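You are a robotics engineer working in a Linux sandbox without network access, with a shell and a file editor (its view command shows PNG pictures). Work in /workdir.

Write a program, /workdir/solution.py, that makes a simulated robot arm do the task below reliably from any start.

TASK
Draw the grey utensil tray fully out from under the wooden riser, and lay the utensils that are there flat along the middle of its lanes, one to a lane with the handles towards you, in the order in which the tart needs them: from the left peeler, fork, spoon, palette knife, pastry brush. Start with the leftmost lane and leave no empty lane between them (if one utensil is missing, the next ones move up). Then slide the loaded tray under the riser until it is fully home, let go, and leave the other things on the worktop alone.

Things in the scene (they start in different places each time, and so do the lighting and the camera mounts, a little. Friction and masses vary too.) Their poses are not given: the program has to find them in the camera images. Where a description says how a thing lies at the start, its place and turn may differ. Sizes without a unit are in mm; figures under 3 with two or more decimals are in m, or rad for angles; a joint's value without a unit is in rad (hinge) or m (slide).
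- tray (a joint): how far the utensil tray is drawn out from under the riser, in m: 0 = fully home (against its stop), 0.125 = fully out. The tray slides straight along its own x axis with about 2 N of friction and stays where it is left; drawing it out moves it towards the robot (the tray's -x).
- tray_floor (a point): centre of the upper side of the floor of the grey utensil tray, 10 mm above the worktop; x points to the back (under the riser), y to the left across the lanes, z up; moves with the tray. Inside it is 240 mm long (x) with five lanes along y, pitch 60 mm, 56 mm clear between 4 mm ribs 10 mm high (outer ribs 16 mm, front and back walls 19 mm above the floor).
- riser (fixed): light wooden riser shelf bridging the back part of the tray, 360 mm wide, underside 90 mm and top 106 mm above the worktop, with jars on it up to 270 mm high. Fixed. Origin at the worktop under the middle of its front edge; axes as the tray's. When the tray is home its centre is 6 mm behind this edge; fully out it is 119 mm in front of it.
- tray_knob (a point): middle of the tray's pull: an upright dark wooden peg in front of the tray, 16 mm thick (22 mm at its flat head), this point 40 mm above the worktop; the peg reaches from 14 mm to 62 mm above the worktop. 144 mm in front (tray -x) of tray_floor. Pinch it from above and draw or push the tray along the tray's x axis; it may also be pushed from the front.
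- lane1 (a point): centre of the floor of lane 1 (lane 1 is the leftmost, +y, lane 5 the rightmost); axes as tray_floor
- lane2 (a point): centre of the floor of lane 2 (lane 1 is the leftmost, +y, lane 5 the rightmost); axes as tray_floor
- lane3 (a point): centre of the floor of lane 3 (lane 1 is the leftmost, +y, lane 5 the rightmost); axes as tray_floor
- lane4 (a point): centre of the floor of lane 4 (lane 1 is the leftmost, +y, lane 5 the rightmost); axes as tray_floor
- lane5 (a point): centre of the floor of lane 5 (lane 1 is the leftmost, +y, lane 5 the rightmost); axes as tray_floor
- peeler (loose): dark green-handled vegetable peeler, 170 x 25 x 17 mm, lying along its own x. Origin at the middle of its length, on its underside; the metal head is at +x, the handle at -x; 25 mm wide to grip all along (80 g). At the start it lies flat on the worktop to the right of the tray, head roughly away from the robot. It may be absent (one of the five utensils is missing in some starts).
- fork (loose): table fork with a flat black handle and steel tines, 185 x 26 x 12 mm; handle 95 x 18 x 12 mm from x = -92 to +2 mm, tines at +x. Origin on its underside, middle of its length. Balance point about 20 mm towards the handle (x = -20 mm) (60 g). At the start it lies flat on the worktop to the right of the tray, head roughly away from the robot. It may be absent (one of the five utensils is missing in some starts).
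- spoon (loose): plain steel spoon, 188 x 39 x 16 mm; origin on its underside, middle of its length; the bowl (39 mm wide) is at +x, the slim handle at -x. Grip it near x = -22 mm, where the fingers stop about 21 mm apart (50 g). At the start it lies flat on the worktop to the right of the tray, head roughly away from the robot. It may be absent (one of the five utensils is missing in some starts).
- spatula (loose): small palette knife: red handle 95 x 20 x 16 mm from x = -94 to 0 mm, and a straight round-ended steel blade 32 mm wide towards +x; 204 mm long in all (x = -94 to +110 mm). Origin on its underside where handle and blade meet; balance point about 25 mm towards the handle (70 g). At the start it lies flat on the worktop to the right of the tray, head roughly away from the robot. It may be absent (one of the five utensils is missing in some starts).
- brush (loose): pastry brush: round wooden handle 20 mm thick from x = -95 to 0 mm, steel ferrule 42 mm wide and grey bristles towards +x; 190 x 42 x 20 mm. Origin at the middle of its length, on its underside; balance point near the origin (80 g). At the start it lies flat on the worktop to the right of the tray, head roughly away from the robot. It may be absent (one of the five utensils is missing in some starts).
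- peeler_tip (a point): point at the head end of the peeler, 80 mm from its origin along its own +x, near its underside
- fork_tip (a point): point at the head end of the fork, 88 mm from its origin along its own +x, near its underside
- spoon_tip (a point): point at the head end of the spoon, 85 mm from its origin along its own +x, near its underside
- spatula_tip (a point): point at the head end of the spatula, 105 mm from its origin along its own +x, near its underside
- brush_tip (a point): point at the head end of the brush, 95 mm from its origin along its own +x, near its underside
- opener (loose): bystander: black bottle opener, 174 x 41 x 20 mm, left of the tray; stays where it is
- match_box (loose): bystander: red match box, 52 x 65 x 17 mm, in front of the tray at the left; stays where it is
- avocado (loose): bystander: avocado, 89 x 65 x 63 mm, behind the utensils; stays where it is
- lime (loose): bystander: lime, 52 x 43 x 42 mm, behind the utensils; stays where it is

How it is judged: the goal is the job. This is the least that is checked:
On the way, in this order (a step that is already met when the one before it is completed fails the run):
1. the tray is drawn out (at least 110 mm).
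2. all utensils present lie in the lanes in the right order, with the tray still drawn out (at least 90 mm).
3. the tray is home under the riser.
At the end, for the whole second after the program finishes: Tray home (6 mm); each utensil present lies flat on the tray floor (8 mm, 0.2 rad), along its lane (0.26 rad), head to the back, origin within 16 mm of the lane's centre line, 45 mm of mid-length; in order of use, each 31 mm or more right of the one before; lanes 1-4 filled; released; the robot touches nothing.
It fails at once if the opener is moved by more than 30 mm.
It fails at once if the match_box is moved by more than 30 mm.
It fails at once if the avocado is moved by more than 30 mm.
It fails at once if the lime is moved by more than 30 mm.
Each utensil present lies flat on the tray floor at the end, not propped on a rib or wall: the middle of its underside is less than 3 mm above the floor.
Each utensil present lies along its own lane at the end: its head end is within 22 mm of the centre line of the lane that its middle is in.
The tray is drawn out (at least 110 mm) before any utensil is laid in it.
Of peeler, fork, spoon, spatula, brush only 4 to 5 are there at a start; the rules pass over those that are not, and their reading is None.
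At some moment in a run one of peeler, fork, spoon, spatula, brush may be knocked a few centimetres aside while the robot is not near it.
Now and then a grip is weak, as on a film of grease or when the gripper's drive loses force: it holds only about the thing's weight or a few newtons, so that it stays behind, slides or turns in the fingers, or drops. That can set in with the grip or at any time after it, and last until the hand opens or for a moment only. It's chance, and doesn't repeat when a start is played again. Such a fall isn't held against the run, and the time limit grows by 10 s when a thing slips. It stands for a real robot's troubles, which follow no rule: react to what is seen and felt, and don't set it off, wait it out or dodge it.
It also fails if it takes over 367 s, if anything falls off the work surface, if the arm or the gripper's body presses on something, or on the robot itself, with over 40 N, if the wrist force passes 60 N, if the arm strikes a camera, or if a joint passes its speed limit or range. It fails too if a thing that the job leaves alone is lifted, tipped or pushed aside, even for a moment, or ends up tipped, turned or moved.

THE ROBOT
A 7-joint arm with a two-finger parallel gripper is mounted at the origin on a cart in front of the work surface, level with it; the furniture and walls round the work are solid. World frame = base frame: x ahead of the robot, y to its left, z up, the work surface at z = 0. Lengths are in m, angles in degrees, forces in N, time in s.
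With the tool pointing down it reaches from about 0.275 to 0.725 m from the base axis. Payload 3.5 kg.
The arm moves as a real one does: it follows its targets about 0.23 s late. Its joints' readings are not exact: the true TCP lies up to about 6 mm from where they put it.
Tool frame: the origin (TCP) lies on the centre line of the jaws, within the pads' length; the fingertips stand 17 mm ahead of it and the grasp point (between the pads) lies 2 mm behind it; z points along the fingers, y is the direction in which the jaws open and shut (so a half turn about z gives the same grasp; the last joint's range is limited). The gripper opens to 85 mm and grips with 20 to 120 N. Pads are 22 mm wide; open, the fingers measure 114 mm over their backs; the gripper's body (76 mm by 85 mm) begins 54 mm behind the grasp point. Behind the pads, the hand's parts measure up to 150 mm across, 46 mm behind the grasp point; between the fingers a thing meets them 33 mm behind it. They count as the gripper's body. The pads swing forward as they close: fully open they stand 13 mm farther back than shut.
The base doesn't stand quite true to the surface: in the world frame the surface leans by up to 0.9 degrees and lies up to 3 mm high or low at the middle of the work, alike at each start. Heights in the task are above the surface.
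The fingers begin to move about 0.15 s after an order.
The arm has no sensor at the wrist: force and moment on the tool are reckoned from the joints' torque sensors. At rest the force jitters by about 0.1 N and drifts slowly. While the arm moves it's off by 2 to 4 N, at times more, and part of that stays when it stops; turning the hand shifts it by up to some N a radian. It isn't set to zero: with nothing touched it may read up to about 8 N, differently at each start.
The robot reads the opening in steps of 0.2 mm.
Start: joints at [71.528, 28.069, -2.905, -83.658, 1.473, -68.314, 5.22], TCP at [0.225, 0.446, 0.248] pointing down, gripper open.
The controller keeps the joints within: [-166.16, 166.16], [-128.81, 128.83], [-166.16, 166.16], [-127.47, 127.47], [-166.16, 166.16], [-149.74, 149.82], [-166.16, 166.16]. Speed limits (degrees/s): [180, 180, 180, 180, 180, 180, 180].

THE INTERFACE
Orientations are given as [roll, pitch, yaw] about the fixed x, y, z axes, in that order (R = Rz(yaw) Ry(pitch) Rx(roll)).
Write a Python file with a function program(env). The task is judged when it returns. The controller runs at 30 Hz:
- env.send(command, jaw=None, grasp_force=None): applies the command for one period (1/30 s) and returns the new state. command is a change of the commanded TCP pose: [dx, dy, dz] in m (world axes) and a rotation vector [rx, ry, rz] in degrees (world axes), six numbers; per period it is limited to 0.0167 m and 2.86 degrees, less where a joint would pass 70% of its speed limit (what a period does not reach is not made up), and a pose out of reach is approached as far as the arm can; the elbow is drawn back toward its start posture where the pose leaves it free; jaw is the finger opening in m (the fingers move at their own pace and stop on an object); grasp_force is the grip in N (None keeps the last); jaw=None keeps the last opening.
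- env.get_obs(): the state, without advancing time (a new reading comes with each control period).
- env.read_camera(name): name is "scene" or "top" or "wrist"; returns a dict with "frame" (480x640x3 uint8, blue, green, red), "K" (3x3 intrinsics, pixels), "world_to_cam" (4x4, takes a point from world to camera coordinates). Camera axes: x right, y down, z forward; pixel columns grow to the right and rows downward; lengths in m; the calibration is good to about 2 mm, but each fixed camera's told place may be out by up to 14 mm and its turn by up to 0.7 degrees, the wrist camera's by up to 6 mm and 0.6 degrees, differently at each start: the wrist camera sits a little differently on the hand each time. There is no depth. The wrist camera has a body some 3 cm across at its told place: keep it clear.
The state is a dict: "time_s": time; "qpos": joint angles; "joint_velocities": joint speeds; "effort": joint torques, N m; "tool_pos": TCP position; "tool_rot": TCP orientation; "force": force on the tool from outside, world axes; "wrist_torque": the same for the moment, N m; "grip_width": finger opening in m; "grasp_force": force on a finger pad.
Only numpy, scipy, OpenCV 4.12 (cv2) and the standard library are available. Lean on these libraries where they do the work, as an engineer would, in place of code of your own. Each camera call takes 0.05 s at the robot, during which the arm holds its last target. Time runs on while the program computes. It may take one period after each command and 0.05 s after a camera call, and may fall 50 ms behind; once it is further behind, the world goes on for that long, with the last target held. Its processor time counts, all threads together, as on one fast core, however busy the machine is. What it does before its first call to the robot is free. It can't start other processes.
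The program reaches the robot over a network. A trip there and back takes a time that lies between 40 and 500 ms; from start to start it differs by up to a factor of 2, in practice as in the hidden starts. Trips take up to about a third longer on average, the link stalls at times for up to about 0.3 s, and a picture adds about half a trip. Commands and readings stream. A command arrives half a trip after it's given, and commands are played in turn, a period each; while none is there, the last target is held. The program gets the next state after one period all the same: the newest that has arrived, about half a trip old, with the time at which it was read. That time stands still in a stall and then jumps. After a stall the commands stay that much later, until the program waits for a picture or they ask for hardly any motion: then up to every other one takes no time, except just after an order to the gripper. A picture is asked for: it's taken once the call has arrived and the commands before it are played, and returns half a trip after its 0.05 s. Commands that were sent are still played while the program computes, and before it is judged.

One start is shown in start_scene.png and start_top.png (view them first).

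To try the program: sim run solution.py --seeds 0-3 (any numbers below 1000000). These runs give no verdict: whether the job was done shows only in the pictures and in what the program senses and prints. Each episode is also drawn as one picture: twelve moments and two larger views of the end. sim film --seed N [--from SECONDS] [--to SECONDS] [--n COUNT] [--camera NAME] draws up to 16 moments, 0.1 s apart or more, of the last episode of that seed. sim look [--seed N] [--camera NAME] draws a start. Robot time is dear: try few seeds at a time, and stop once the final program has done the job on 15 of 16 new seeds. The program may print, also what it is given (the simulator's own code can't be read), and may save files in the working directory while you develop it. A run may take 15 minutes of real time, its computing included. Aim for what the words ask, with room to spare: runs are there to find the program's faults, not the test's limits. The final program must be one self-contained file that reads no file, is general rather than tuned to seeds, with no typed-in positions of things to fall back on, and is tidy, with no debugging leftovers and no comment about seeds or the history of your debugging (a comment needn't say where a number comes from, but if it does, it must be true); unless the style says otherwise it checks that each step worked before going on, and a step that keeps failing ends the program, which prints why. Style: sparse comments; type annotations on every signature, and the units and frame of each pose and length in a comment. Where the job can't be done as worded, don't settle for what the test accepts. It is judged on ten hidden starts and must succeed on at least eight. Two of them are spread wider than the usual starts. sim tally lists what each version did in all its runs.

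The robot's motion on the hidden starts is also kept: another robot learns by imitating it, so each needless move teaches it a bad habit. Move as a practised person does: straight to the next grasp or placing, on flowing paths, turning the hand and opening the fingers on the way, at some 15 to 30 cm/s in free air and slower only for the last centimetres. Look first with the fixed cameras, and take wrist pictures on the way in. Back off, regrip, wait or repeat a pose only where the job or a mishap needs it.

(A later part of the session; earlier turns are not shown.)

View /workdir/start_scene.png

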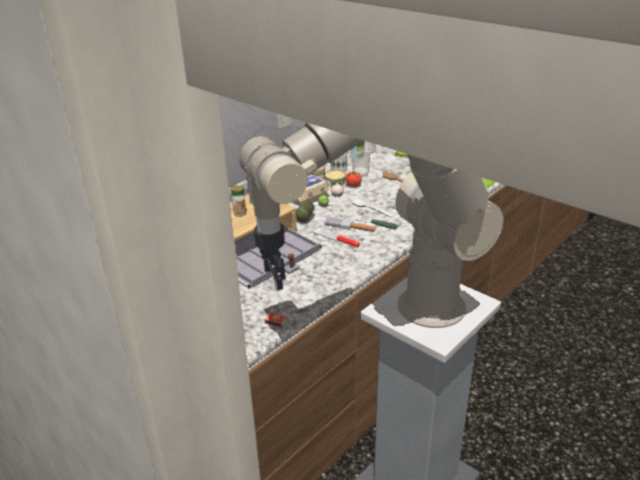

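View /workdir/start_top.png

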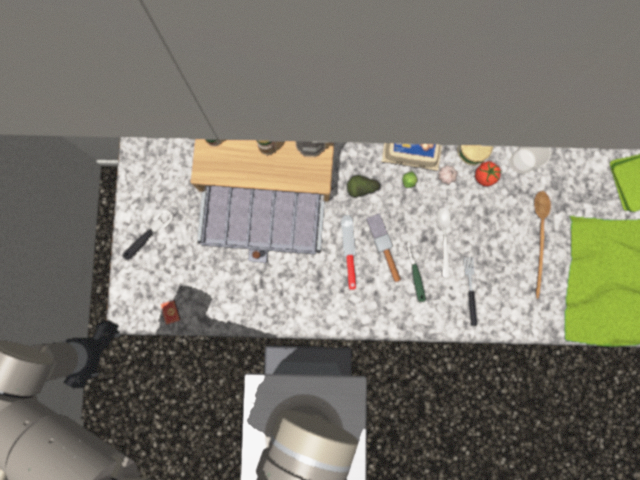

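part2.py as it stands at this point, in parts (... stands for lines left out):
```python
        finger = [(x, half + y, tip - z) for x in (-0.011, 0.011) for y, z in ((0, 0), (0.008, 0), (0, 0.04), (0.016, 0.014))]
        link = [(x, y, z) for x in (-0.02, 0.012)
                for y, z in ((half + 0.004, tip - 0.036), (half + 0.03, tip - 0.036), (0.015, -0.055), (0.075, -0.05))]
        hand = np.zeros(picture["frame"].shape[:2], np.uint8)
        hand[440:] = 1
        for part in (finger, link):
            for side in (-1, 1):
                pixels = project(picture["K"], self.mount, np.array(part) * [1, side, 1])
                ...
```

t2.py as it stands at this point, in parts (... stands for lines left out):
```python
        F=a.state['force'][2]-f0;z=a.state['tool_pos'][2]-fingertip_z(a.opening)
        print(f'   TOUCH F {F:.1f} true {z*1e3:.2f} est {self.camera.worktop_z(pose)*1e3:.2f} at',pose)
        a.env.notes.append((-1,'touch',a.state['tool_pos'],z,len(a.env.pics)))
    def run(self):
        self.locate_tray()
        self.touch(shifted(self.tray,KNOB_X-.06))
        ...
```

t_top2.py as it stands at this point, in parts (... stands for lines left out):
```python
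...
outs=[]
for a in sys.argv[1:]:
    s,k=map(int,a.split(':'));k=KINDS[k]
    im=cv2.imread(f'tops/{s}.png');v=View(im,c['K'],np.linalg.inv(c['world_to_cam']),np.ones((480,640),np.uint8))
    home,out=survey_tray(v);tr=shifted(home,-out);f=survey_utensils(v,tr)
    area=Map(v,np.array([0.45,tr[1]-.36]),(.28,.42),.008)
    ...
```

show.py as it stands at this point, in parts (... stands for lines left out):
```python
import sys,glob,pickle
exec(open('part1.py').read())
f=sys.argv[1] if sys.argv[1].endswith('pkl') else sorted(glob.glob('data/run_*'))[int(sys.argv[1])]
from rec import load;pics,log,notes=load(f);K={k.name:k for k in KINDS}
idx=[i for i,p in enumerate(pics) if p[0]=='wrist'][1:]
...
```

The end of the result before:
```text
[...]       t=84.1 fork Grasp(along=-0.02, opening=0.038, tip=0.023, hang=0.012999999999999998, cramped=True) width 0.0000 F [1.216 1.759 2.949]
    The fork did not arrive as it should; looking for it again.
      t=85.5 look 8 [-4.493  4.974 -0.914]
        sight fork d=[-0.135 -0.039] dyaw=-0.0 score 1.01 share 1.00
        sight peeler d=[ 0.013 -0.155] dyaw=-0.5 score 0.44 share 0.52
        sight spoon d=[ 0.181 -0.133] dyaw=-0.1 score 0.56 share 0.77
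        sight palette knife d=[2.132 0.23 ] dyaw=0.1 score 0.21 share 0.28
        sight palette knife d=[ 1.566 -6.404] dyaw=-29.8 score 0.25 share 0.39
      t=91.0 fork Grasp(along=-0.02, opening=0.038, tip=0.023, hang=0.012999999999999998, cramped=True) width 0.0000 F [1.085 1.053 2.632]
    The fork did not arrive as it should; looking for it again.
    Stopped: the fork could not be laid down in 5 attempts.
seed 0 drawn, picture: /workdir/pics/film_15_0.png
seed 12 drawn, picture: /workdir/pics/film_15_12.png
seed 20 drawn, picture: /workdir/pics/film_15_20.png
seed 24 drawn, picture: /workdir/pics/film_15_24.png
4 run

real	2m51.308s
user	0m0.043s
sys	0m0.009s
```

```bash
cd /workdir; python3 show.py data/run_1799225628.936.pkl 4 20; cp m.png m0.png;  python3 show.py data/run_1799225628.657.pkl 4 20
```

View /workdir/m0.png

View /workdir/m.png

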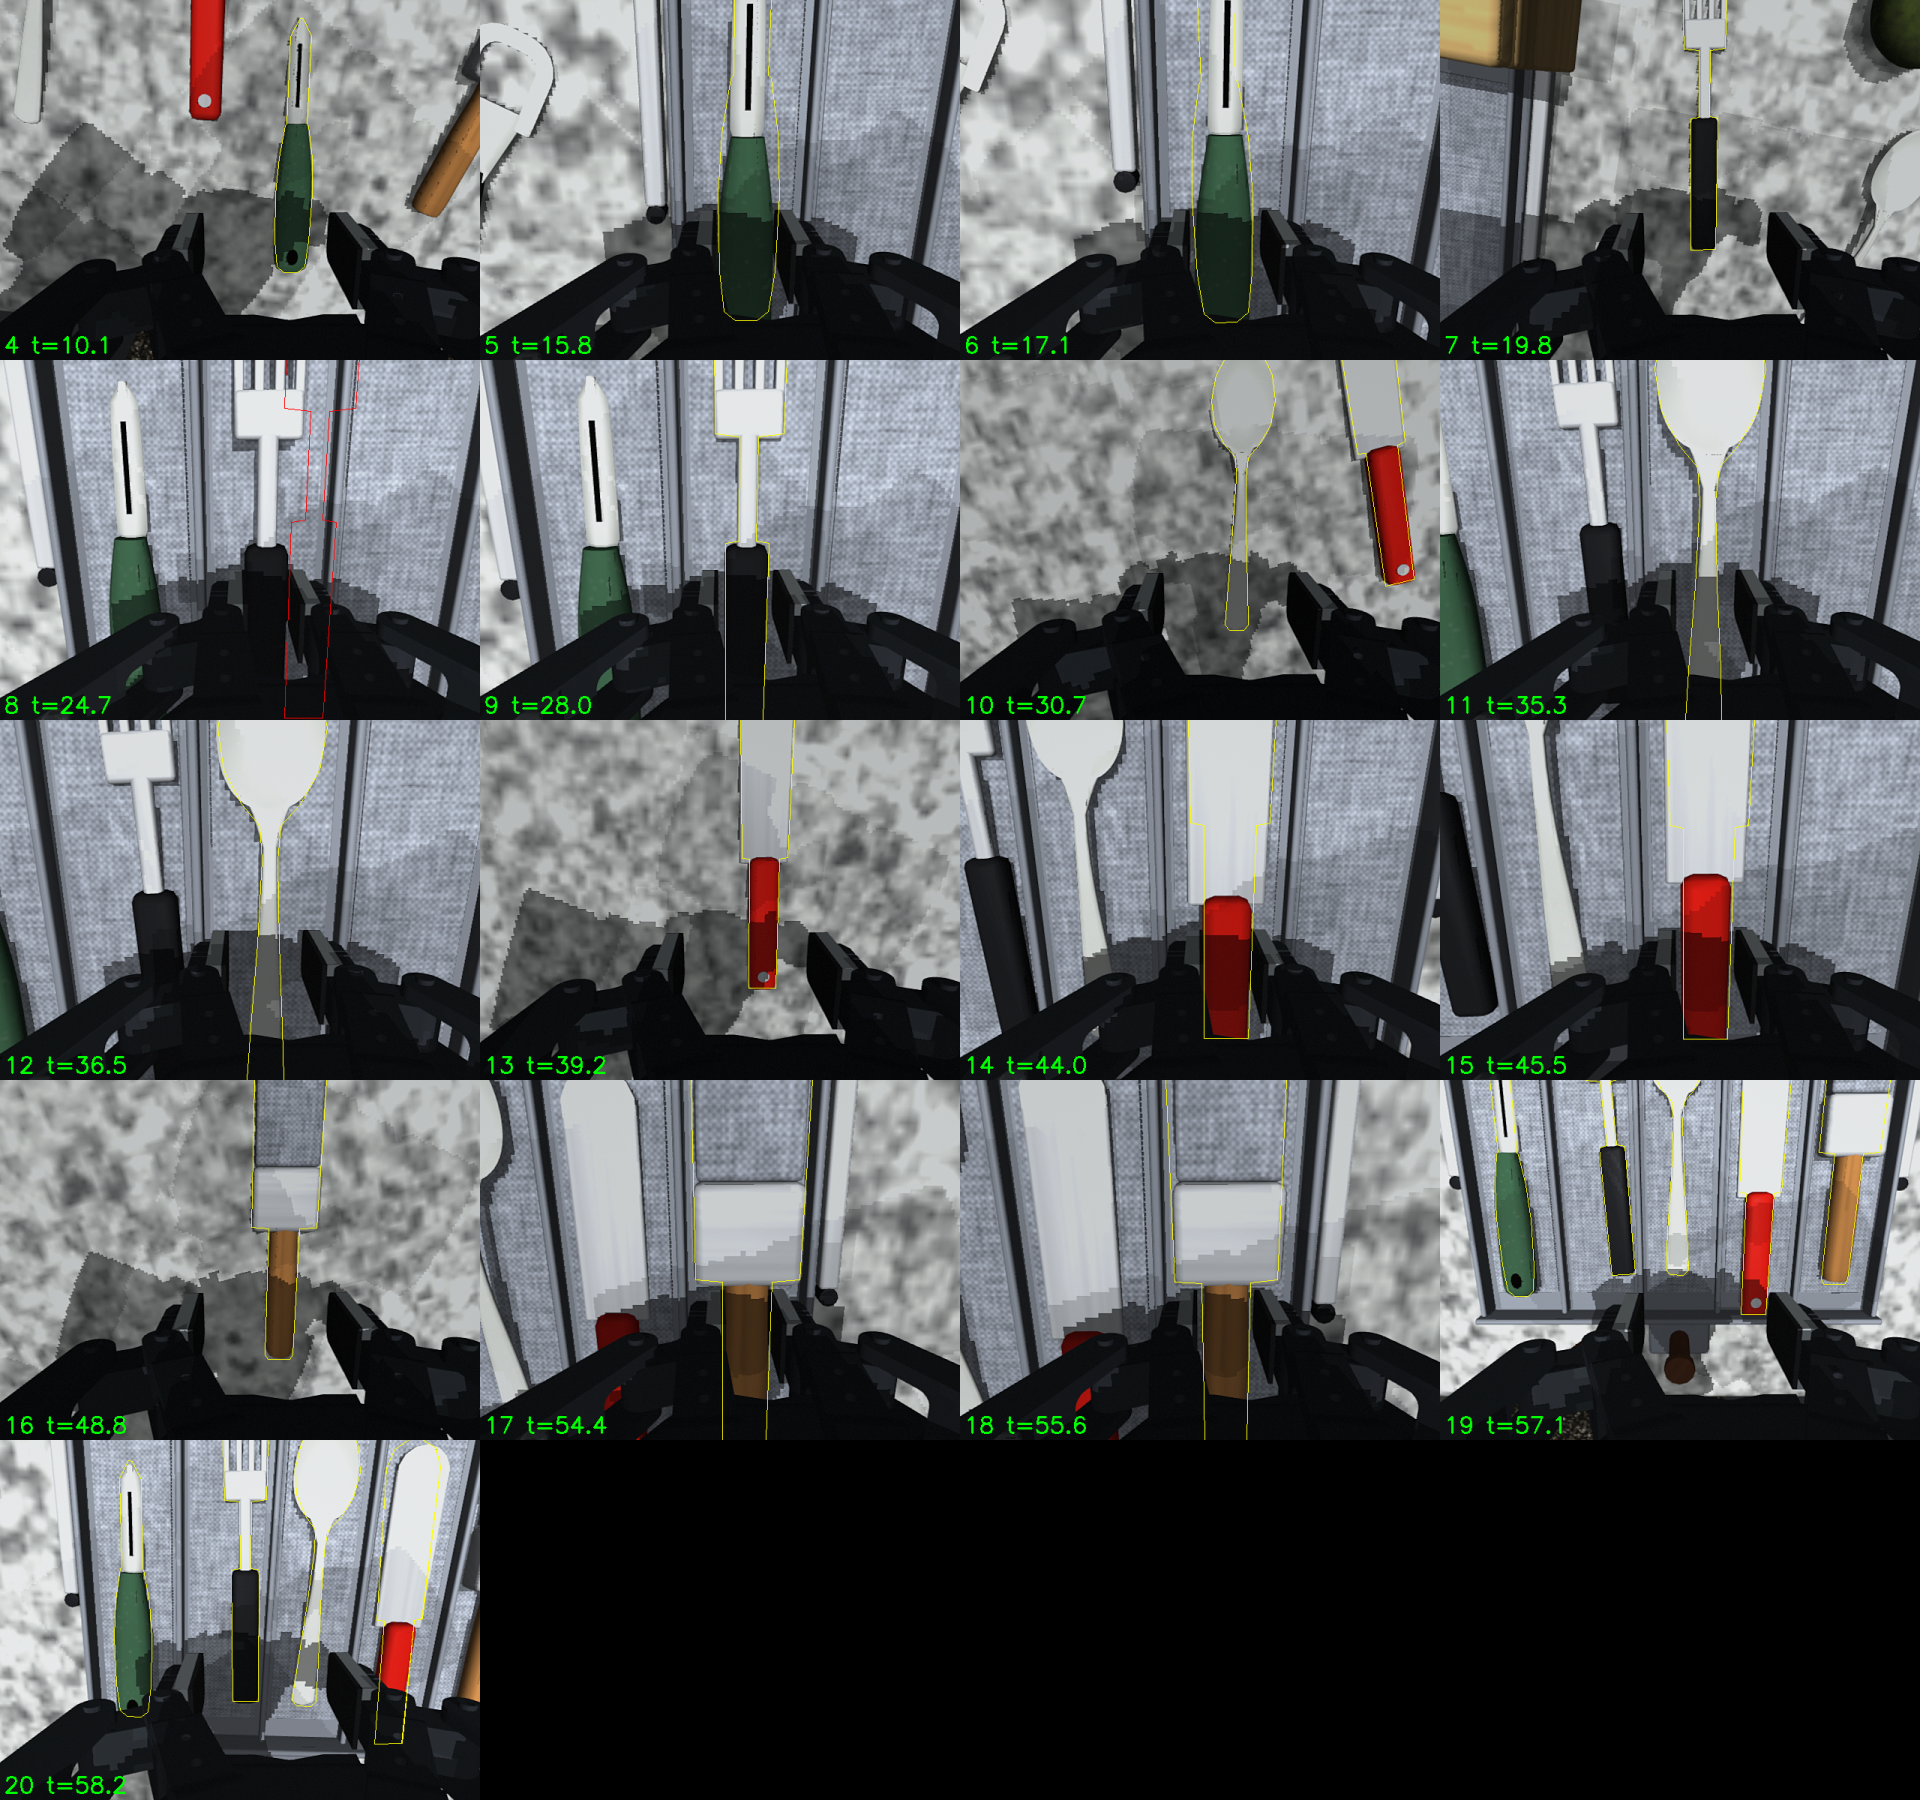

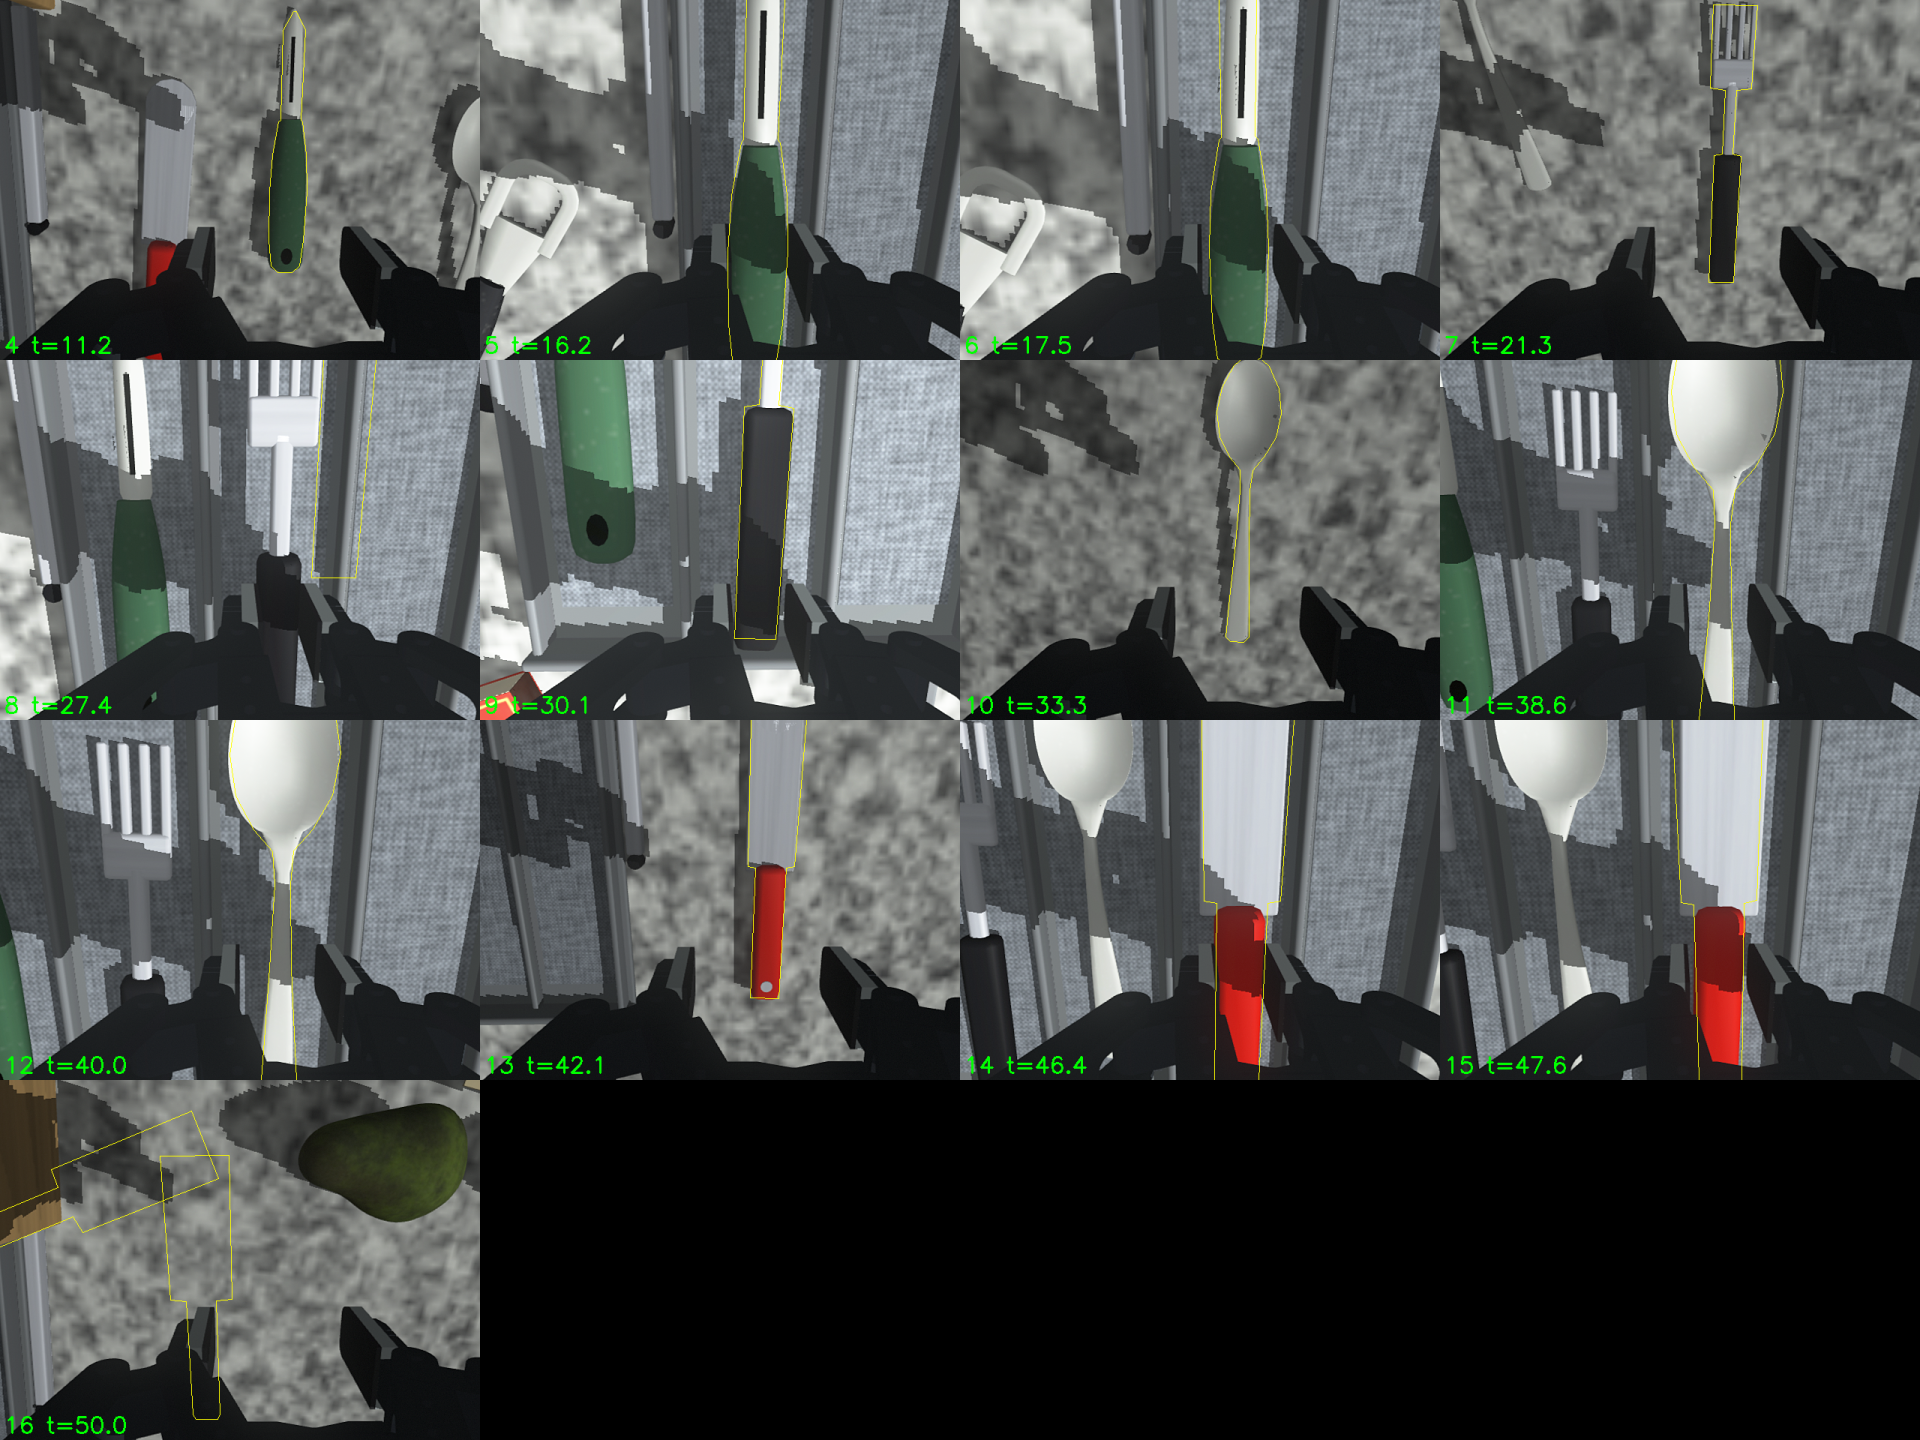

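```bash
cd /workdir; export OPENBLAS_NUM_THREADS=1; python3 - <<'E'
s=open('part1.py').read()
def rep(a,b):
    global s
    assert s.count(a)>=1,a
    s=s.replace(a,b)
def between(a,b,new):
    global s
    i=s.index(a);j=s.index(b,i);s=s[:i]+new+s[j:]
between('    def evidence','    def hue','''    def evidence(self, likeness: Array) -> Array:
        """Two cues: a likeness from 0 to 1 where the map is valid, and the validity itself."""
        valid = self.valid.astype(np.float32)
        return cv2.merge([likeness.astype(np.float32) * valid, valid])

''')
between('    def sample(self','STENCILS = ','''    def sample(self, image: Array, corner: Array, pose: Array, pad: Any = 0, step: int = 1) -> Array:
        """The image (first pixel at corner, m, world; step mm a pixel) under the stencil laid at pose."""
        origin = (to_world(pose, self.corner + ((step - 1) / 2 - pad * step) * MM) - corner) / (step * MM)
        size = np.array(self.weights.shape[1::-1]) // step + 2 * pad
        return cv2.warpAffine(image, np.c_[turn(pose[2]), origin], tuple(size), flags=WARP)

    def share_in(self, area: Map, pose: Array) -> float:
        """The share of the shape, laid at pose, that falls on the map's valid part."""
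        weights = self.weights[..., 0].clip(0)
        return float(np.vdot(self.sample(area.valid.astype(np.float32), area.corner, pose), weights) / weights.sum())

    def find(self, cues: Array | Callable[[float], Array], area: Map, guess: Array, radius: Any,
             swing: float) -> tuple[Array, float]:
        """Best pose near the guess, and its score.

        radius is one length or one for each of the guess's axes, m; swing is in rad either way.
        The cues are an image on the map, or a function that gives one for a yaw.
        """
        fixed = None if callable(cues) else halved(cues)
        weights, pad = halved(self.weights), np.broadcast_to(np.ceil(np.divide(radius, 2 * MM)), 2).astype(int)
        candidates = []
        for yaw in guess[2] + np.linspace(-swing, swing, 2 * int(np.ceil(swing / 0.07)) + 1):
            pose = np.append(guess[:2], yaw)
            window = self.sample(halved(cues(yaw)) if fixed is None else fixed, area.corner + MM / 2, pose, pad, 2)
            _, score, _, at = cv2.minMaxLoc(cv2.matchTemplate(window, weights, cv2.TM_CCORR))
            candidates.append((score, shifted(pose, *((at - pad) * 2 * MM))))
        start = max(candidates, key=lambda c: c[0])[1]
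        fine = blur(cues(start[2]) if fixed is None else cues, 0.8)
        unit = np.array([MM, MM, 0.015 if swing else 0.0])

        def cost(step: Array) -> float:
            return -float(np.vdot(self.sample(fine, area.corner, start + step * unit), self.weights))

        best = minimize(cost, np.zeros(3), method="Nelder-Mead", bounds=[(-4, 4)] * 3, options={
            "initial_simplex": np.vstack([np.zeros(3), 1.5 * np.eye(3)]), "xatol": 0.1, "fatol": 1e-3})
        return start + best.x * unit, float(-best.fun)


''')
between('STENCILS = ','# The cues are evenness along the spoon and lightness.','''# Weights on the cues of Map.evidence: a thing's colour must fill its shape and stop at its rim.
FILLED, EMPTY = np.array([1.5, -0.5]), np.array([-1.0, 0.0])
HANDLE_STENCILS = {kind: Stencil([(kind.outline(end=kind.handle_end), FILLED, EMPTY)], 5) for kind in (PEELER, FORK, KNIFE)}
# No wood beyond the ends of the brush's handle: that tells it from a wooden spoon.
HANDLE_STENCILS[BRUSH] = Stencil([(BRUSH.outline(end=0.0), FILLED, EMPTY), (box(0.005, 0.030, 0.005), 0.2 * EMPTY, 0 * EMPTY),
                                  (box(-0.125, -0.100, 0.005), 0.2 * EMPTY, 0 * EMPTY)], 5)
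# Weights on steel_cues.
STEEL_STENCILS = {
    SPOON: Stencil([(narrowed(SPOON.outline(end=0.028), 0.0015), (0.5, -0.1, 0.15), (0.0, 0.35, 0.0)),
                    (narrowed(SPOON.outline(start=0.028), 0.0015), (0.25, -0.25, 0.25), (0.0, 0.25, 0.0))], 3),
    FORK: Stencil([(narrowed(FORK.outline(0.003, 0.060), 0.0015), (0.4, -0.2, 0.5), (0.0, 0.6, 0.0))], 3),
}
''')
rep('# The cues are evenness along the spoon and lightness.','# Weights on far_spoon_cues.')
rep('for a in np.arange(24) * np.pi / 12]), 0.5, -0.5)], 4)','for a in np.arange(24) * np.pi / 12]), FILLED, EMPTY)], 4)')
between('RISER_STENCIL = ','def far_spoon_cues','''RISER_STENCIL = Stencil([(box(0.0, 0.020, RISER_HALF_WIDTH), -EMPTY, 0 * EMPTY),
                         (box(-0.014, 0.0, RISER_HALF_WIDTH - 0.03), 0.8 * EMPTY, 0 * EMPTY),
                         *((box(0.0, 0.020, 0.007) + [0, side * (RISER_HALF_WIDTH + 0.007)], 0.1 * EMPTY, 0 * EMPTY)
                           for side in (-1, 1))], 1)


def handle_cues(kind: Kind, area: Map, close_up: bool) -> Array:
    """Evidence of the utensil's coloured or black handle."""
    if kind is not FORK:
        return area.hue(*{PEELER: (145, 24, 0.16), KNIFE: (3, 16, 0.4), BRUSH: (45, 23, 0.22)}[kind])
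    dark = area.relief(-1, 31) - 0.15 if close_up else area.level() - area.light
    return area.evidence(standing_out(dark * area.colourless() * area.valid, 0.5))


def steel_cues(area: Map, in_tray: Array) -> Callable[[float], Array]:
    """From near, steel is even along its length, has sharp sides and is lighter than the tray (a mask)."""
    along_x, along_y = area.slopes(0.6)
    usable = cv2.erode(area.valid.astype(np.uint8), np.ones((3, 3), np.uint8)).astype(np.float32)
    colourless = area.colourless()
    light = (ramp(area.relief(1, 45), 0.2, 0.5) * colourless - 0.5) * in_tray * usable

    def cues(yaw: float) -> Array:
        c, s = np.cos(yaw), np.sin(yaw)
        along, across = (np.abs(cv2.addWeighted(along_x, a, along_y, b, 0)) for a, b in ((c, s), (-s, c)))
        even, sharp = ramp(along, 0.02, 0.004) * colourless - 0.35, ramp(across, 0.03, 0.08) - 0.25
        return cv2.merge([even * usable, sharp * usable, light])

    return cues


''')
rep('STENCILS[kind].find(handle_cue(kind, area), ','HANDLE_STENCILS[kind].find(handle_cues(kind, area, False), ')
rep('mark_end: float  # the part behind this x is what the cameras look for','handle_end: float')
rep('(94, 6)), 0.094,','(94, 6)), 0.028,')
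rep('if score < 0.3:','if score < 0.2:')
open('part1.py','w').write(s)

s=open('part2.py').read()
s=s.replace('mark_end','handle_end')
rep('''        hand = np.zeros(picture["frame"].shape[:2], np.uint8)
        hand[440:] = 1
        for part in (finger, link):''','''        body = [(x, y, z) for x in (-0.04, 0.021) for y in (0, 0.075) for z in (-0.056, -0.07)]
        hand = np.zeros(picture["frame"].shape[:2], np.uint8)
        for part in (finger, link, body):''')
open('part2.py','w').write(s)

s=open('part3.py').read()
s=s.replace('mark_end','handle_end')
between('        self.poses = {kind: found','        self.seen_close','''        self.poses = {kind: found[kind][0] for kind in KINDS}  # in the order of use
        # One utensil may be absent. If the top camera cannot tell, the wrist camera will.
        faintest = min(KINDS, key=lambda kind: found[kind][1] - (0.1 if kind is SPOON else 0))
        margin = found[faintest][1] - (0.49 if faintest is SPOON else 0.35)
        self.doubtful = faintest if 0 <= margin < 0.08 else None
        if margin < 0:
            del self.poses[faintest]
        self.tries: Counter[Kind] = Counter()
''')
between('    def plan_grasp','    def lane_pose','''    def plan_grasp(self, kind: Kind) -> Grasp:
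        """The deepest grasp near the balance point for which the fingers and the hand have room."""
        pose, options = self.poses[kind], []
        underside = self.underside(kind, pose)

        def highest(along: float, length: float, inner: float, outer: float) -> float:
            points = grid(along + np.linspace(-length, length, 9), np.linspace(inner, outer, 12))
            return float(self.terrain(to_world(pose, points), kind).max())

        def finger(along: float, face: float) -> tuple[float, float, float]:
            """For the finger beside the face at y (m): the cost, its gap, and how low its tip can go."""
            choices, side = [], np.sign(face)
            for gap, cost in FINGER_GAPS:
                y = face + side * gap
                lowest = max(highest(along, 0.012, face, y + side * 0.008), highest(along, 0.012, y, y + side * 0.015) - 0.009)
                choices.append((lowest + cost, cost, gap, lowest))
                if lowest == 0:
                    break
            return min(choices)[1:]

        places = [(kind.grip_x - back, kind.grip_width) for back in np.arange(0, 0.051, 0.01)]
        for along, width in places + [FORK_NECK] * (kind is FORK):
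            (left_cost, left, left_low), (right_cost, right, right_low) = (finger(along, s * width / 2) for s in (1, -1))
            lowest = max(left_low, right_low, highest(along, 0.045, -0.08, 0.08) - 0.058)
            tip = max(lowest + 0.0015, min(underside(along), lowest) + kind.tip_height)
            hang = max(kind.tip_height, tip - underside(along))
            cost = (hang - kind.tip_height + left_cost + right_cost + 0.06 * abs(along - kind.grip_x)
                    + 0.02 * (hang > kind.thickness - 0.003))
            cramped = lowest > 0 or min(left, right) < 0.005
            options.append((cost, Grasp(along, (left - right) / 2, width, width + left + right, tip, hang, cramped)))
            if cost < 0.0006:
                break
        return min(options, key=lambda option: option[0])[1]

''')
rep('''    along: float  # x of the pads in the utensil's frame
''','''    along: float  # x of the TCP in the utensil's frame
    across: float  # its y
    width: float  # of the utensil there
''')
rep('ATTEMPTS = 5\n','''ATTEMPTS = 5
FORK_NECK = (0.023, 0.007)  # m, x and width: where a finger fits in when the fork lies against a rib
# Gaps between a finger and a utensil on the way down, each with the depth of grip it is worth giving up; m.
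FINGER_GAPS = ((0.010, 0.0), (0.007, 0.0004), (0.005, 0.0009), (0.0035, 0.0018), (0.002, 0.004), (0.0007, 0.009), (-0.0007, 0.012))
''')
between('    def well_laid','    # ---- looking','''    def well_laid(self, kind: Kind) -> bool:
        """Whether it lies along the middle of its lane; one that resists centring need only lie inside it."""
        lane, pose = self.lane_pose(kind), self.poses[kind]
        outline = to_local(lane, to_world(pose, kind.outline())) - [kind.middle_x, 0]
        off_centre = abs(to_local(lane, pose[:2])[1])
        return bool(np.all(abs(outline) < [0.1225, 0.031]) and off_centre < (0.009 if self.tries[kind] < 3 else 0.015))

''')
rep('''        """Take the empty hand to goal (TCP, world) and take a wrist picture."""
''','''        """Take the empty hand to goal (TCP, world), or as near as the riser allows, and take a wrist picture."""
        x, y = to_local(self.tray, goal[:2])
        if abs(y) < RISER_HALF_WIDTH + 0.07:
            goal = np.r_[to_world(self.tray, [min(x, self.riser_x - 0.05), y]), goal[2:]]
''')
rep('''    def run(self)''','''    @property
    def riser_x(self) -> float:
        """Tray x (m) of the riser's front edge."""
        return self.out - HOME_BEHIND_EDGE

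    def run(self)''')
rep('self.out - HOME_BEHIND_EDGE - 0.1','self.riser_x - 0.1')
rep('x > self.out - HOME_BEHIND_EDGE','x > self.riser_x')
between('    def sight','        if swing > np.pi / 2','''    def sight(self, kind: Kind, view: View, guess: Array, radius: Any, swing: float,
              height: Optional[float] = None) -> tuple[Array, float]:
        """The utensil's pose in a wrist view, and the share of it in sight: 0 if it is not there.

        A height (m) is given for one between the fingers, whose black would hide the fork's handle.
        """
        by_steel = kind is SPOON or (kind is FORK and height is not None)
        height = self.base(guess) + kind.thickness / 2 if height is None else height
        reach = 0.115 * np.minimum(1, abs(turn(guess[2])[:, 0]) + swing + 0.25)
        area = Map(view, guess, reach + np.max(radius), height)
        area.valid &= ~area.region(self.tray, box(self.riser_x, 1, RISER_HALF_WIDTH))
        for other, pose in self.poses.items():
            if other is not kind and (by_steel or (kind, other) == (FORK, PEELER)):
                area.valid &= ~area.region(pose, other.outline(), 1)
        if by_steel:
            in_tray = area.region(self.tray, box(-0.122, 0.122, 0.148))
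            area.valid &= in_tray | ~area.region(self.tray, box(-0.134, 1, 0.174))
            stencil, cues = STEEL_STENCILS[kind], steel_cues(area, in_tray)
        else:
            stencil, cues = HANDLE_STENCILS[kind], handle_cues(kind, area, True)
        pose, score = stencil.find(cues, area, guess, radius, swing)
        share = stencil.share_in(area, pose)
        within = np.all(abs(to_local(np.append(guess[:2], pose[2]), pose[:2])) < np.add(radius, 0.002))
        found = within and score > (0.32 if by_steel else 0.45) * share
''')
rep('if swing > np.pi / 2 and kind is not SPOON:','if swing > np.pi / 2 and not by_steel:')
rep('share if score > (0.32 if kind is SPOON else SEEN) * share else 0.0','share if found else 0.0')
rep('score {score:.2f} share {share:.2f}")','score {score / max(share, .01):.2f} share {share:.2f} {found}")')
rep('''    def spot(self, kind: Kind, view: View, radius: float, swing: float, least: float) -> float:''','''    def spot(self, kind: Kind, view: View, radius: Any, swing: float, least: float, height: Optional[float] = None) -> float:''')
rep('self.poses[kind], radius, swing)\n','self.poses[kind], radius, swing, height)\n')
rep('        self.doubtful.discard(kind)\n','')
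rep('self.doubtful == {kind} or','(kind is self.doubtful and first_sight) or')
rep('''        if not share:
            return False
''','''        if share < 0.5:
            return False
''')
rep('''                if kind not in self.doubtful or len(self.poses) < len(KINDS):''','''                if kind is not self.doubtful or self.tries[kind]:''')
rep('                self.doubtful.clear()\n','')
rep('            lost = not self.transfer(kind, goal())\n','            self.tries[kind] += 1\n            lost = not self.transfer(kind, goal())\n')
rep('shifted(self.poses[kind], grasp.along), grasp.tip + fingertip_z(kind.grip_width))','shifted(self.poses[kind], grasp.along, grasp.across), grasp.tip + fingertip_z(grasp.width))')
rep('self.arm.state["tool_pos"][2] + 0.002','self.arm.state["tool_pos"][2] + 0.001')
rep('''        lifted = np.r_[self.arm.target[:2], worktop_z(self.arm.target) + CARRY_HEIGHT + hang + tip, self.arm.target[3]]
        over, poised = self.at(place, CARRY_HEIGHT + hang + tip), self.at(place, base + kind.thickness + 0.002 + tip)
''','''        short_way = np.linalg.norm(self.arm.target[:2] - place[:2]) < 0.04
        carry = hang + tip + (WALL_TOP + 0.012 if short_way else CARRY_HEIGHT)
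        lifted, over = self.at(self.arm.target[[0, 1, 3]], carry), self.at(place, carry)
        poised = self.at(place, base + kind.thickness + 0.002 + tip)
''')
rep('held, 0.03, 0.0, height)','held, (0.03, 0.002), 0.0, height)')
rep('abs(slid) > 0.006','abs(slid) > 0.008')
rep('self.spot(kind, self.look(), 0.025, 0.15, 0.2) > 0','self.spot(kind, self.look(), (0.02, 0.006), 0.0, 0.15, base + kind.thickness / 2) > 0')
rep('self.spot(kind, view, 0.02, 0.07, 0.3)','self.spot(kind, view, (0.04, 0.02), 0.14, 0.3)')
rep('if score < SEEN:\n            raise Failure("the wrist','if score < 0.4:\n            raise Failure("the wrist')
open('part3.py','w').write(s)
s=open('part1.py').read()
rep('from dataclasses','from collections import Counter\nfrom dataclasses')
rep('SEEN = 0.5  # least match score of a thing in full view\n','')
rep('found[kind][1] > SEEN','found[kind][1] > 0.45')
open('part1.py','w').write(s)
E
cat > t_top3.py <<'E'
import glob,pickle,time
from part1 import *
from multiprocessing import Pool
np.set_printoptions(precision=2,suppress=True,linewidth=200)
c=pickle.load(open(sorted(glob.glob('data/p1_*'))[1],'rb'))[0][0][1]
def run(s):
    v=View(cv2.imread(f'tops/{s}.png'),c['K'],np.linalg.inv(c['world_to_cam']),np.ones((480,640),np.uint8))
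    t=time.process_time();home,out=survey_tray(v);f=survey_utensils(v,shifted(home,-out))
    return [f[k][1] for k in KINDS]+[out*1e3,find_knob(v,shifted(home,KNOB_X-out),.02)[1],time.process_time()-t]
R=np.array(Pool(4).map(run,range(100)))
for i in range(5):o=np.argsort(R[:,i]);print(KINDS[i].name,R[o,i][:20],o[:20])
print(np.sort(R[:,5])[[0,1,2,-2,-1]],np.sort(R[:,6])[:5],R[:,7].mean(),(R[:,:5]<[.35,.35,.49,.35,.35]).sum(1).max())
E
python3 t_top3.py
cat > replay.py <<'E'
import sys,glob,types,io,contextlib
exec(open('part1.py').read()+open('part2.py').read()+open('part3.py').read())
from rec import load
np.set_printoptions(precision=1,suppress=True,linewidth=200)
K={k.name:k for k in KINDS};outs=[]
for f in sorted(glob.glob('data/run_*')):
    pics,log,notes=load(f);print(f)
    o=pics[0][2];T=np.eye(4);T[:3,:3]=Rotation.from_euler('xyz',o['tool_rot'],degrees=True).as_matrix();T[:3,3]=o['tool_pos']
    J=Job.__new__(Job);J.camera=WristCamera(np.linalg.inv(pics[0][1]['world_to_cam']@T));J.arm=types.SimpleNamespace(env=types.SimpleNamespace(notes=[],pics=[]))
    J.camera.calibrate(pics[2][1],pics[2][2]['grip_width']);J.out=.125
    for n in notes:
        w=pics[n[0]][2]['grip_width']
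        if w>.04:continue
        J.home=shifted(n[13],.125);J.poses={K[k]:p for k,p in n[14].items()};v=J.camera.view(pics[n[0]][1],w)
        print(n[0],end='');J.sight(K[n[1]],v,n[6],(.03,.002) if n[8]==0 else (.02,.006),0.,n[9])
    im=pics[5][1]['frame'].copy();im[J.camera.view(pics[5][1],pics[5][2]['grip_width']).clear==0,0]|=96;outs.append(im[240:])
    im=pics[4][1]['frame'].copy();im[J.camera.view(pics[4][1],pics[4][2]['grip_width']).clear==0,0]|=96;outs.append(im[240:])
cv2.imwrite('m.png',np.vstack([np.hstack(outs[i:i+2]) for i in range(0,len(outs),2)]))
E
python3 replay.py
```

View /workdir/m.png

```text
data/run_1799225413.501.pkl
5    sight peeler d=[ 1.4 -0.2] dyaw=0.0 score 0.87 share 0.62 True
6    sight peeler d=[ 1.6 -0.1] dyaw=0.0 score 0.84 share 0.68 True
8    sight fork d=[0.5 0.1] dyaw=0.0 score 0.64 share 1.00 True
9    sight fork d=[ 0.9 -0.1] dyaw=0.0 score 0.67 share 1.00 True
12    sight spoon d=[-0.7  0.2] dyaw=0.0 score 0.85 share 0.57 True
13    sight spoon d=[-0.9 -0.2] dyaw=0.0 score 0.84 share 0.57 True
15    sight palette knife d=[ 1.3 -0.5] dyaw=0.0 score 0.87 share 0.49 True
16    sight palette knife d=[ 1.2 -0.2] dyaw=0.0 score 0.84 share 0.58 True
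18    sight brush d=[-2.4 -0.8] dyaw=0.0 score 0.89 share 0.33 True
19    sight brush d=[-2.5  0.1] dyaw=0.0 score 0.80 share 0.43 True
data/run_1799225413.528.pkl
5    sight peeler d=[ 1.9 -0.3] dyaw=0.0 score 0.87 share 0.60 True
6    sight peeler d=[2. 0.] dyaw=0.0 score 0.84 share 0.65 True
8    sight fork d=[6.9 0. ] dyaw=0.0 score 0.15 share 1.00 False
9    sight fork d=[ 4.  -0.3] dyaw=0.0 score 0.14 share 1.00 False
11    sight spoon d=[ 0.1 -0.4] dyaw=0.0 score 0.70 share 0.52 True
12    sight spoon d=[ 0.9 -0.3] dyaw=0.0 score 0.59 share 0.52 True
15    sight palette knife d=[ 2.  -0.4] dyaw=0.0 score 0.87 share 0.48 True
16    sight palette knife d=[ 1.3 -0.3] dyaw=0.0 score 0.84 share 0.55 True
19    sight brush d=[-3.  -0.7] dyaw=0.0 score 0.89 share 0.30 True
20    sight brush d=[-2.9 -0. ] dyaw=0.0 score 0.81 share 0.40 True
data/run_1799225628.601.pkl
3    sight peeler d=[1.  0.2] dyaw=0.0 score 0.87 share 0.60 True
4    sight peeler d=[1.  0.3] dyaw=0.0 score 0.84 share 0.64 True
6    sight palette knife d=[ 1.  -0.8] dyaw=0.0 score 0.88 share 0.47 True
7    sight palette knife d=[1.  0.3] dyaw=0.0 score 0.85 share 0.54 True
11    sight peeler d=[ 1.7 -0.2] dyaw=0.0 score 0.87 share 0.60 True
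12    sight peeler d=[2.1 0.2] dyaw=0.0 score 0.84 share 0.65 True
14    sight fork d=[0.  0.1] dyaw=0.0 score 0.71 share 1.00 True
15    sight fork d=[10.6  0.1] dyaw=0.0 score 0.69 share 1.00 True
17    sight spoon d=[-1.2 -0.4] dyaw=0.0 score 0.89 share 0.50 True
18    sight spoon d=[-0.4 -0.5] dyaw=0.0 score 0.86 share 0.51 True
20    sight palette knife d=[ 2.  -0.4] dyaw=0.0 score 0.87 share 0.48 True
21    sight palette knife d=[ 2.  -0.2] dyaw=0.0 score 0.84 share 0.55 True
23    sight brush d=[-2.8 -0.6] dyaw=0.0 score 0.88 share 0.30 True
24    sight brush d=[-2.8  0.2] dyaw=0.0 score 0.80 share 0.39 True
data/run_1799225628.646.pkl
6    sight peeler d=[ 1.4 -0.3] dyaw=0.0 score 0.87 share 0.62 True
7    sight peeler d=[2.1 0.1] dyaw=0.0 score 0.84 share 0.69 True
9    sight fork d=[ 1.4 -0. ] dyaw=0.0 score 0.64 share 1.00 True
10    sight fork d=[10.9 -0.1] dyaw=0.0 score 0.63 share 1.00 True
12    sight spoon d=[-0.4 -0.4] dyaw=0.0 score 0.91 share 0.56 True
13    sight spoon d=[-0.3 -0.3] dyaw=0.0 score 0.89 share 0.56 True
15    sight palette knife d=[ 1.6 -0.6] dyaw=0.0 score 0.86 share 0.49 True
16    sight palette knife d=[ 1.4 -0.1] dyaw=0.0 score 0.84 share 0.58 True
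18    sight brush d=[-2.7 -0.8] dyaw=0.0 score 0.87 share 0.32 True
19    sight brush d=[-2.8  0.1] dyaw=0.0 score 0.82 share 0.43 True
data/run_1799225628.657.pkl
5    sight peeler d=[2. 0.] dyaw=0.0 score 0.88 share 0.60 True
6    sight peeler d=[3.  0.3] dyaw=0.0 score 0.84 share 0.66 True
8    sight fork d=[ 2.  -0.9] dyaw=0.0 score 0.70 share 1.00 True
9    sight fork d=[-24.   -2.8] dyaw=0.0 score 0.96 share 0.09 False
11    sight spoon d=[-1. -0.] dyaw=0.0 score 0.83 share 0.52 True
12    sight spoon d=[-1.  -0.8] dyaw=0.0 score 0.86 share 0.52 True
14    sight palette knife d=[ 2.  -0.9] dyaw=0.0 score 0.87 share 0.48 True
15    sight palette knife d=[2.  0.2] dyaw=0.0 score 0.84 share 0.55 True
data/run_1799225628.936.pkl
5    sight peeler d=[0.  0.1] dyaw=0.0 score 0.87 share 0.54 True
6    sight peeler d=[-20.    0.2] dyaw=0.0 score 0.83 share 0.57 True
8    sight fork d=[-0.   0.2] dyaw=0.0 score 0.77 share 1.00 True
9    sight fork d=[1.  0.2] dyaw=0.0 score 0.70 share 1.00 True
11    sight spoon d=[2. 0.] dyaw=0.0 score 0.89 share 0.45 True
12    sight spoon d=[3.7 0.2] dyaw=0.0 score 0.78 share 0.45 True
14    sight palette knife d=[1.  0.2] dyaw=0.0 score 0.87 share 0.43 True
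15    sight palette knife d=[-18.    0.2] dyaw=0.0 score 0.85 share 0.55 True
17    sight brush d=[-3.  -0.2] dyaw=0.0 score 0.91 share 0.26 True
18    sight brush d=[-3.   0.2] dyaw=0.0 score 0.78 share 0.32 True
multiprocessing.pool.RemoteTraceback: 
"""
Traceback (most recent call last):
  File "/workdir/t_top3.py", line 8, in run
    t=time.process_time();home,out=survey_tray(v);f=survey_utensils(v,shifted(home,-out))
                                   ~~~~~~~~~~~^^^
  File "/workdir/part1.py", line 354, in survey_tray
    raise Failure("the tray's knob is not to be seen")
part1.Failure: the tray's knob is not to be seen
"""

The above exception was the direct cause of the following exception:

Traceback (most recent call last):
  File "/workdir/t_top3.py", line 10, in <module>
    R=np.array(Pool(4).map(run,range(100)))
               ~~~~~~~~~~~^^^^^^^^^^^^^^^^
part1.Failure: the tray's knob is not to be seen
```

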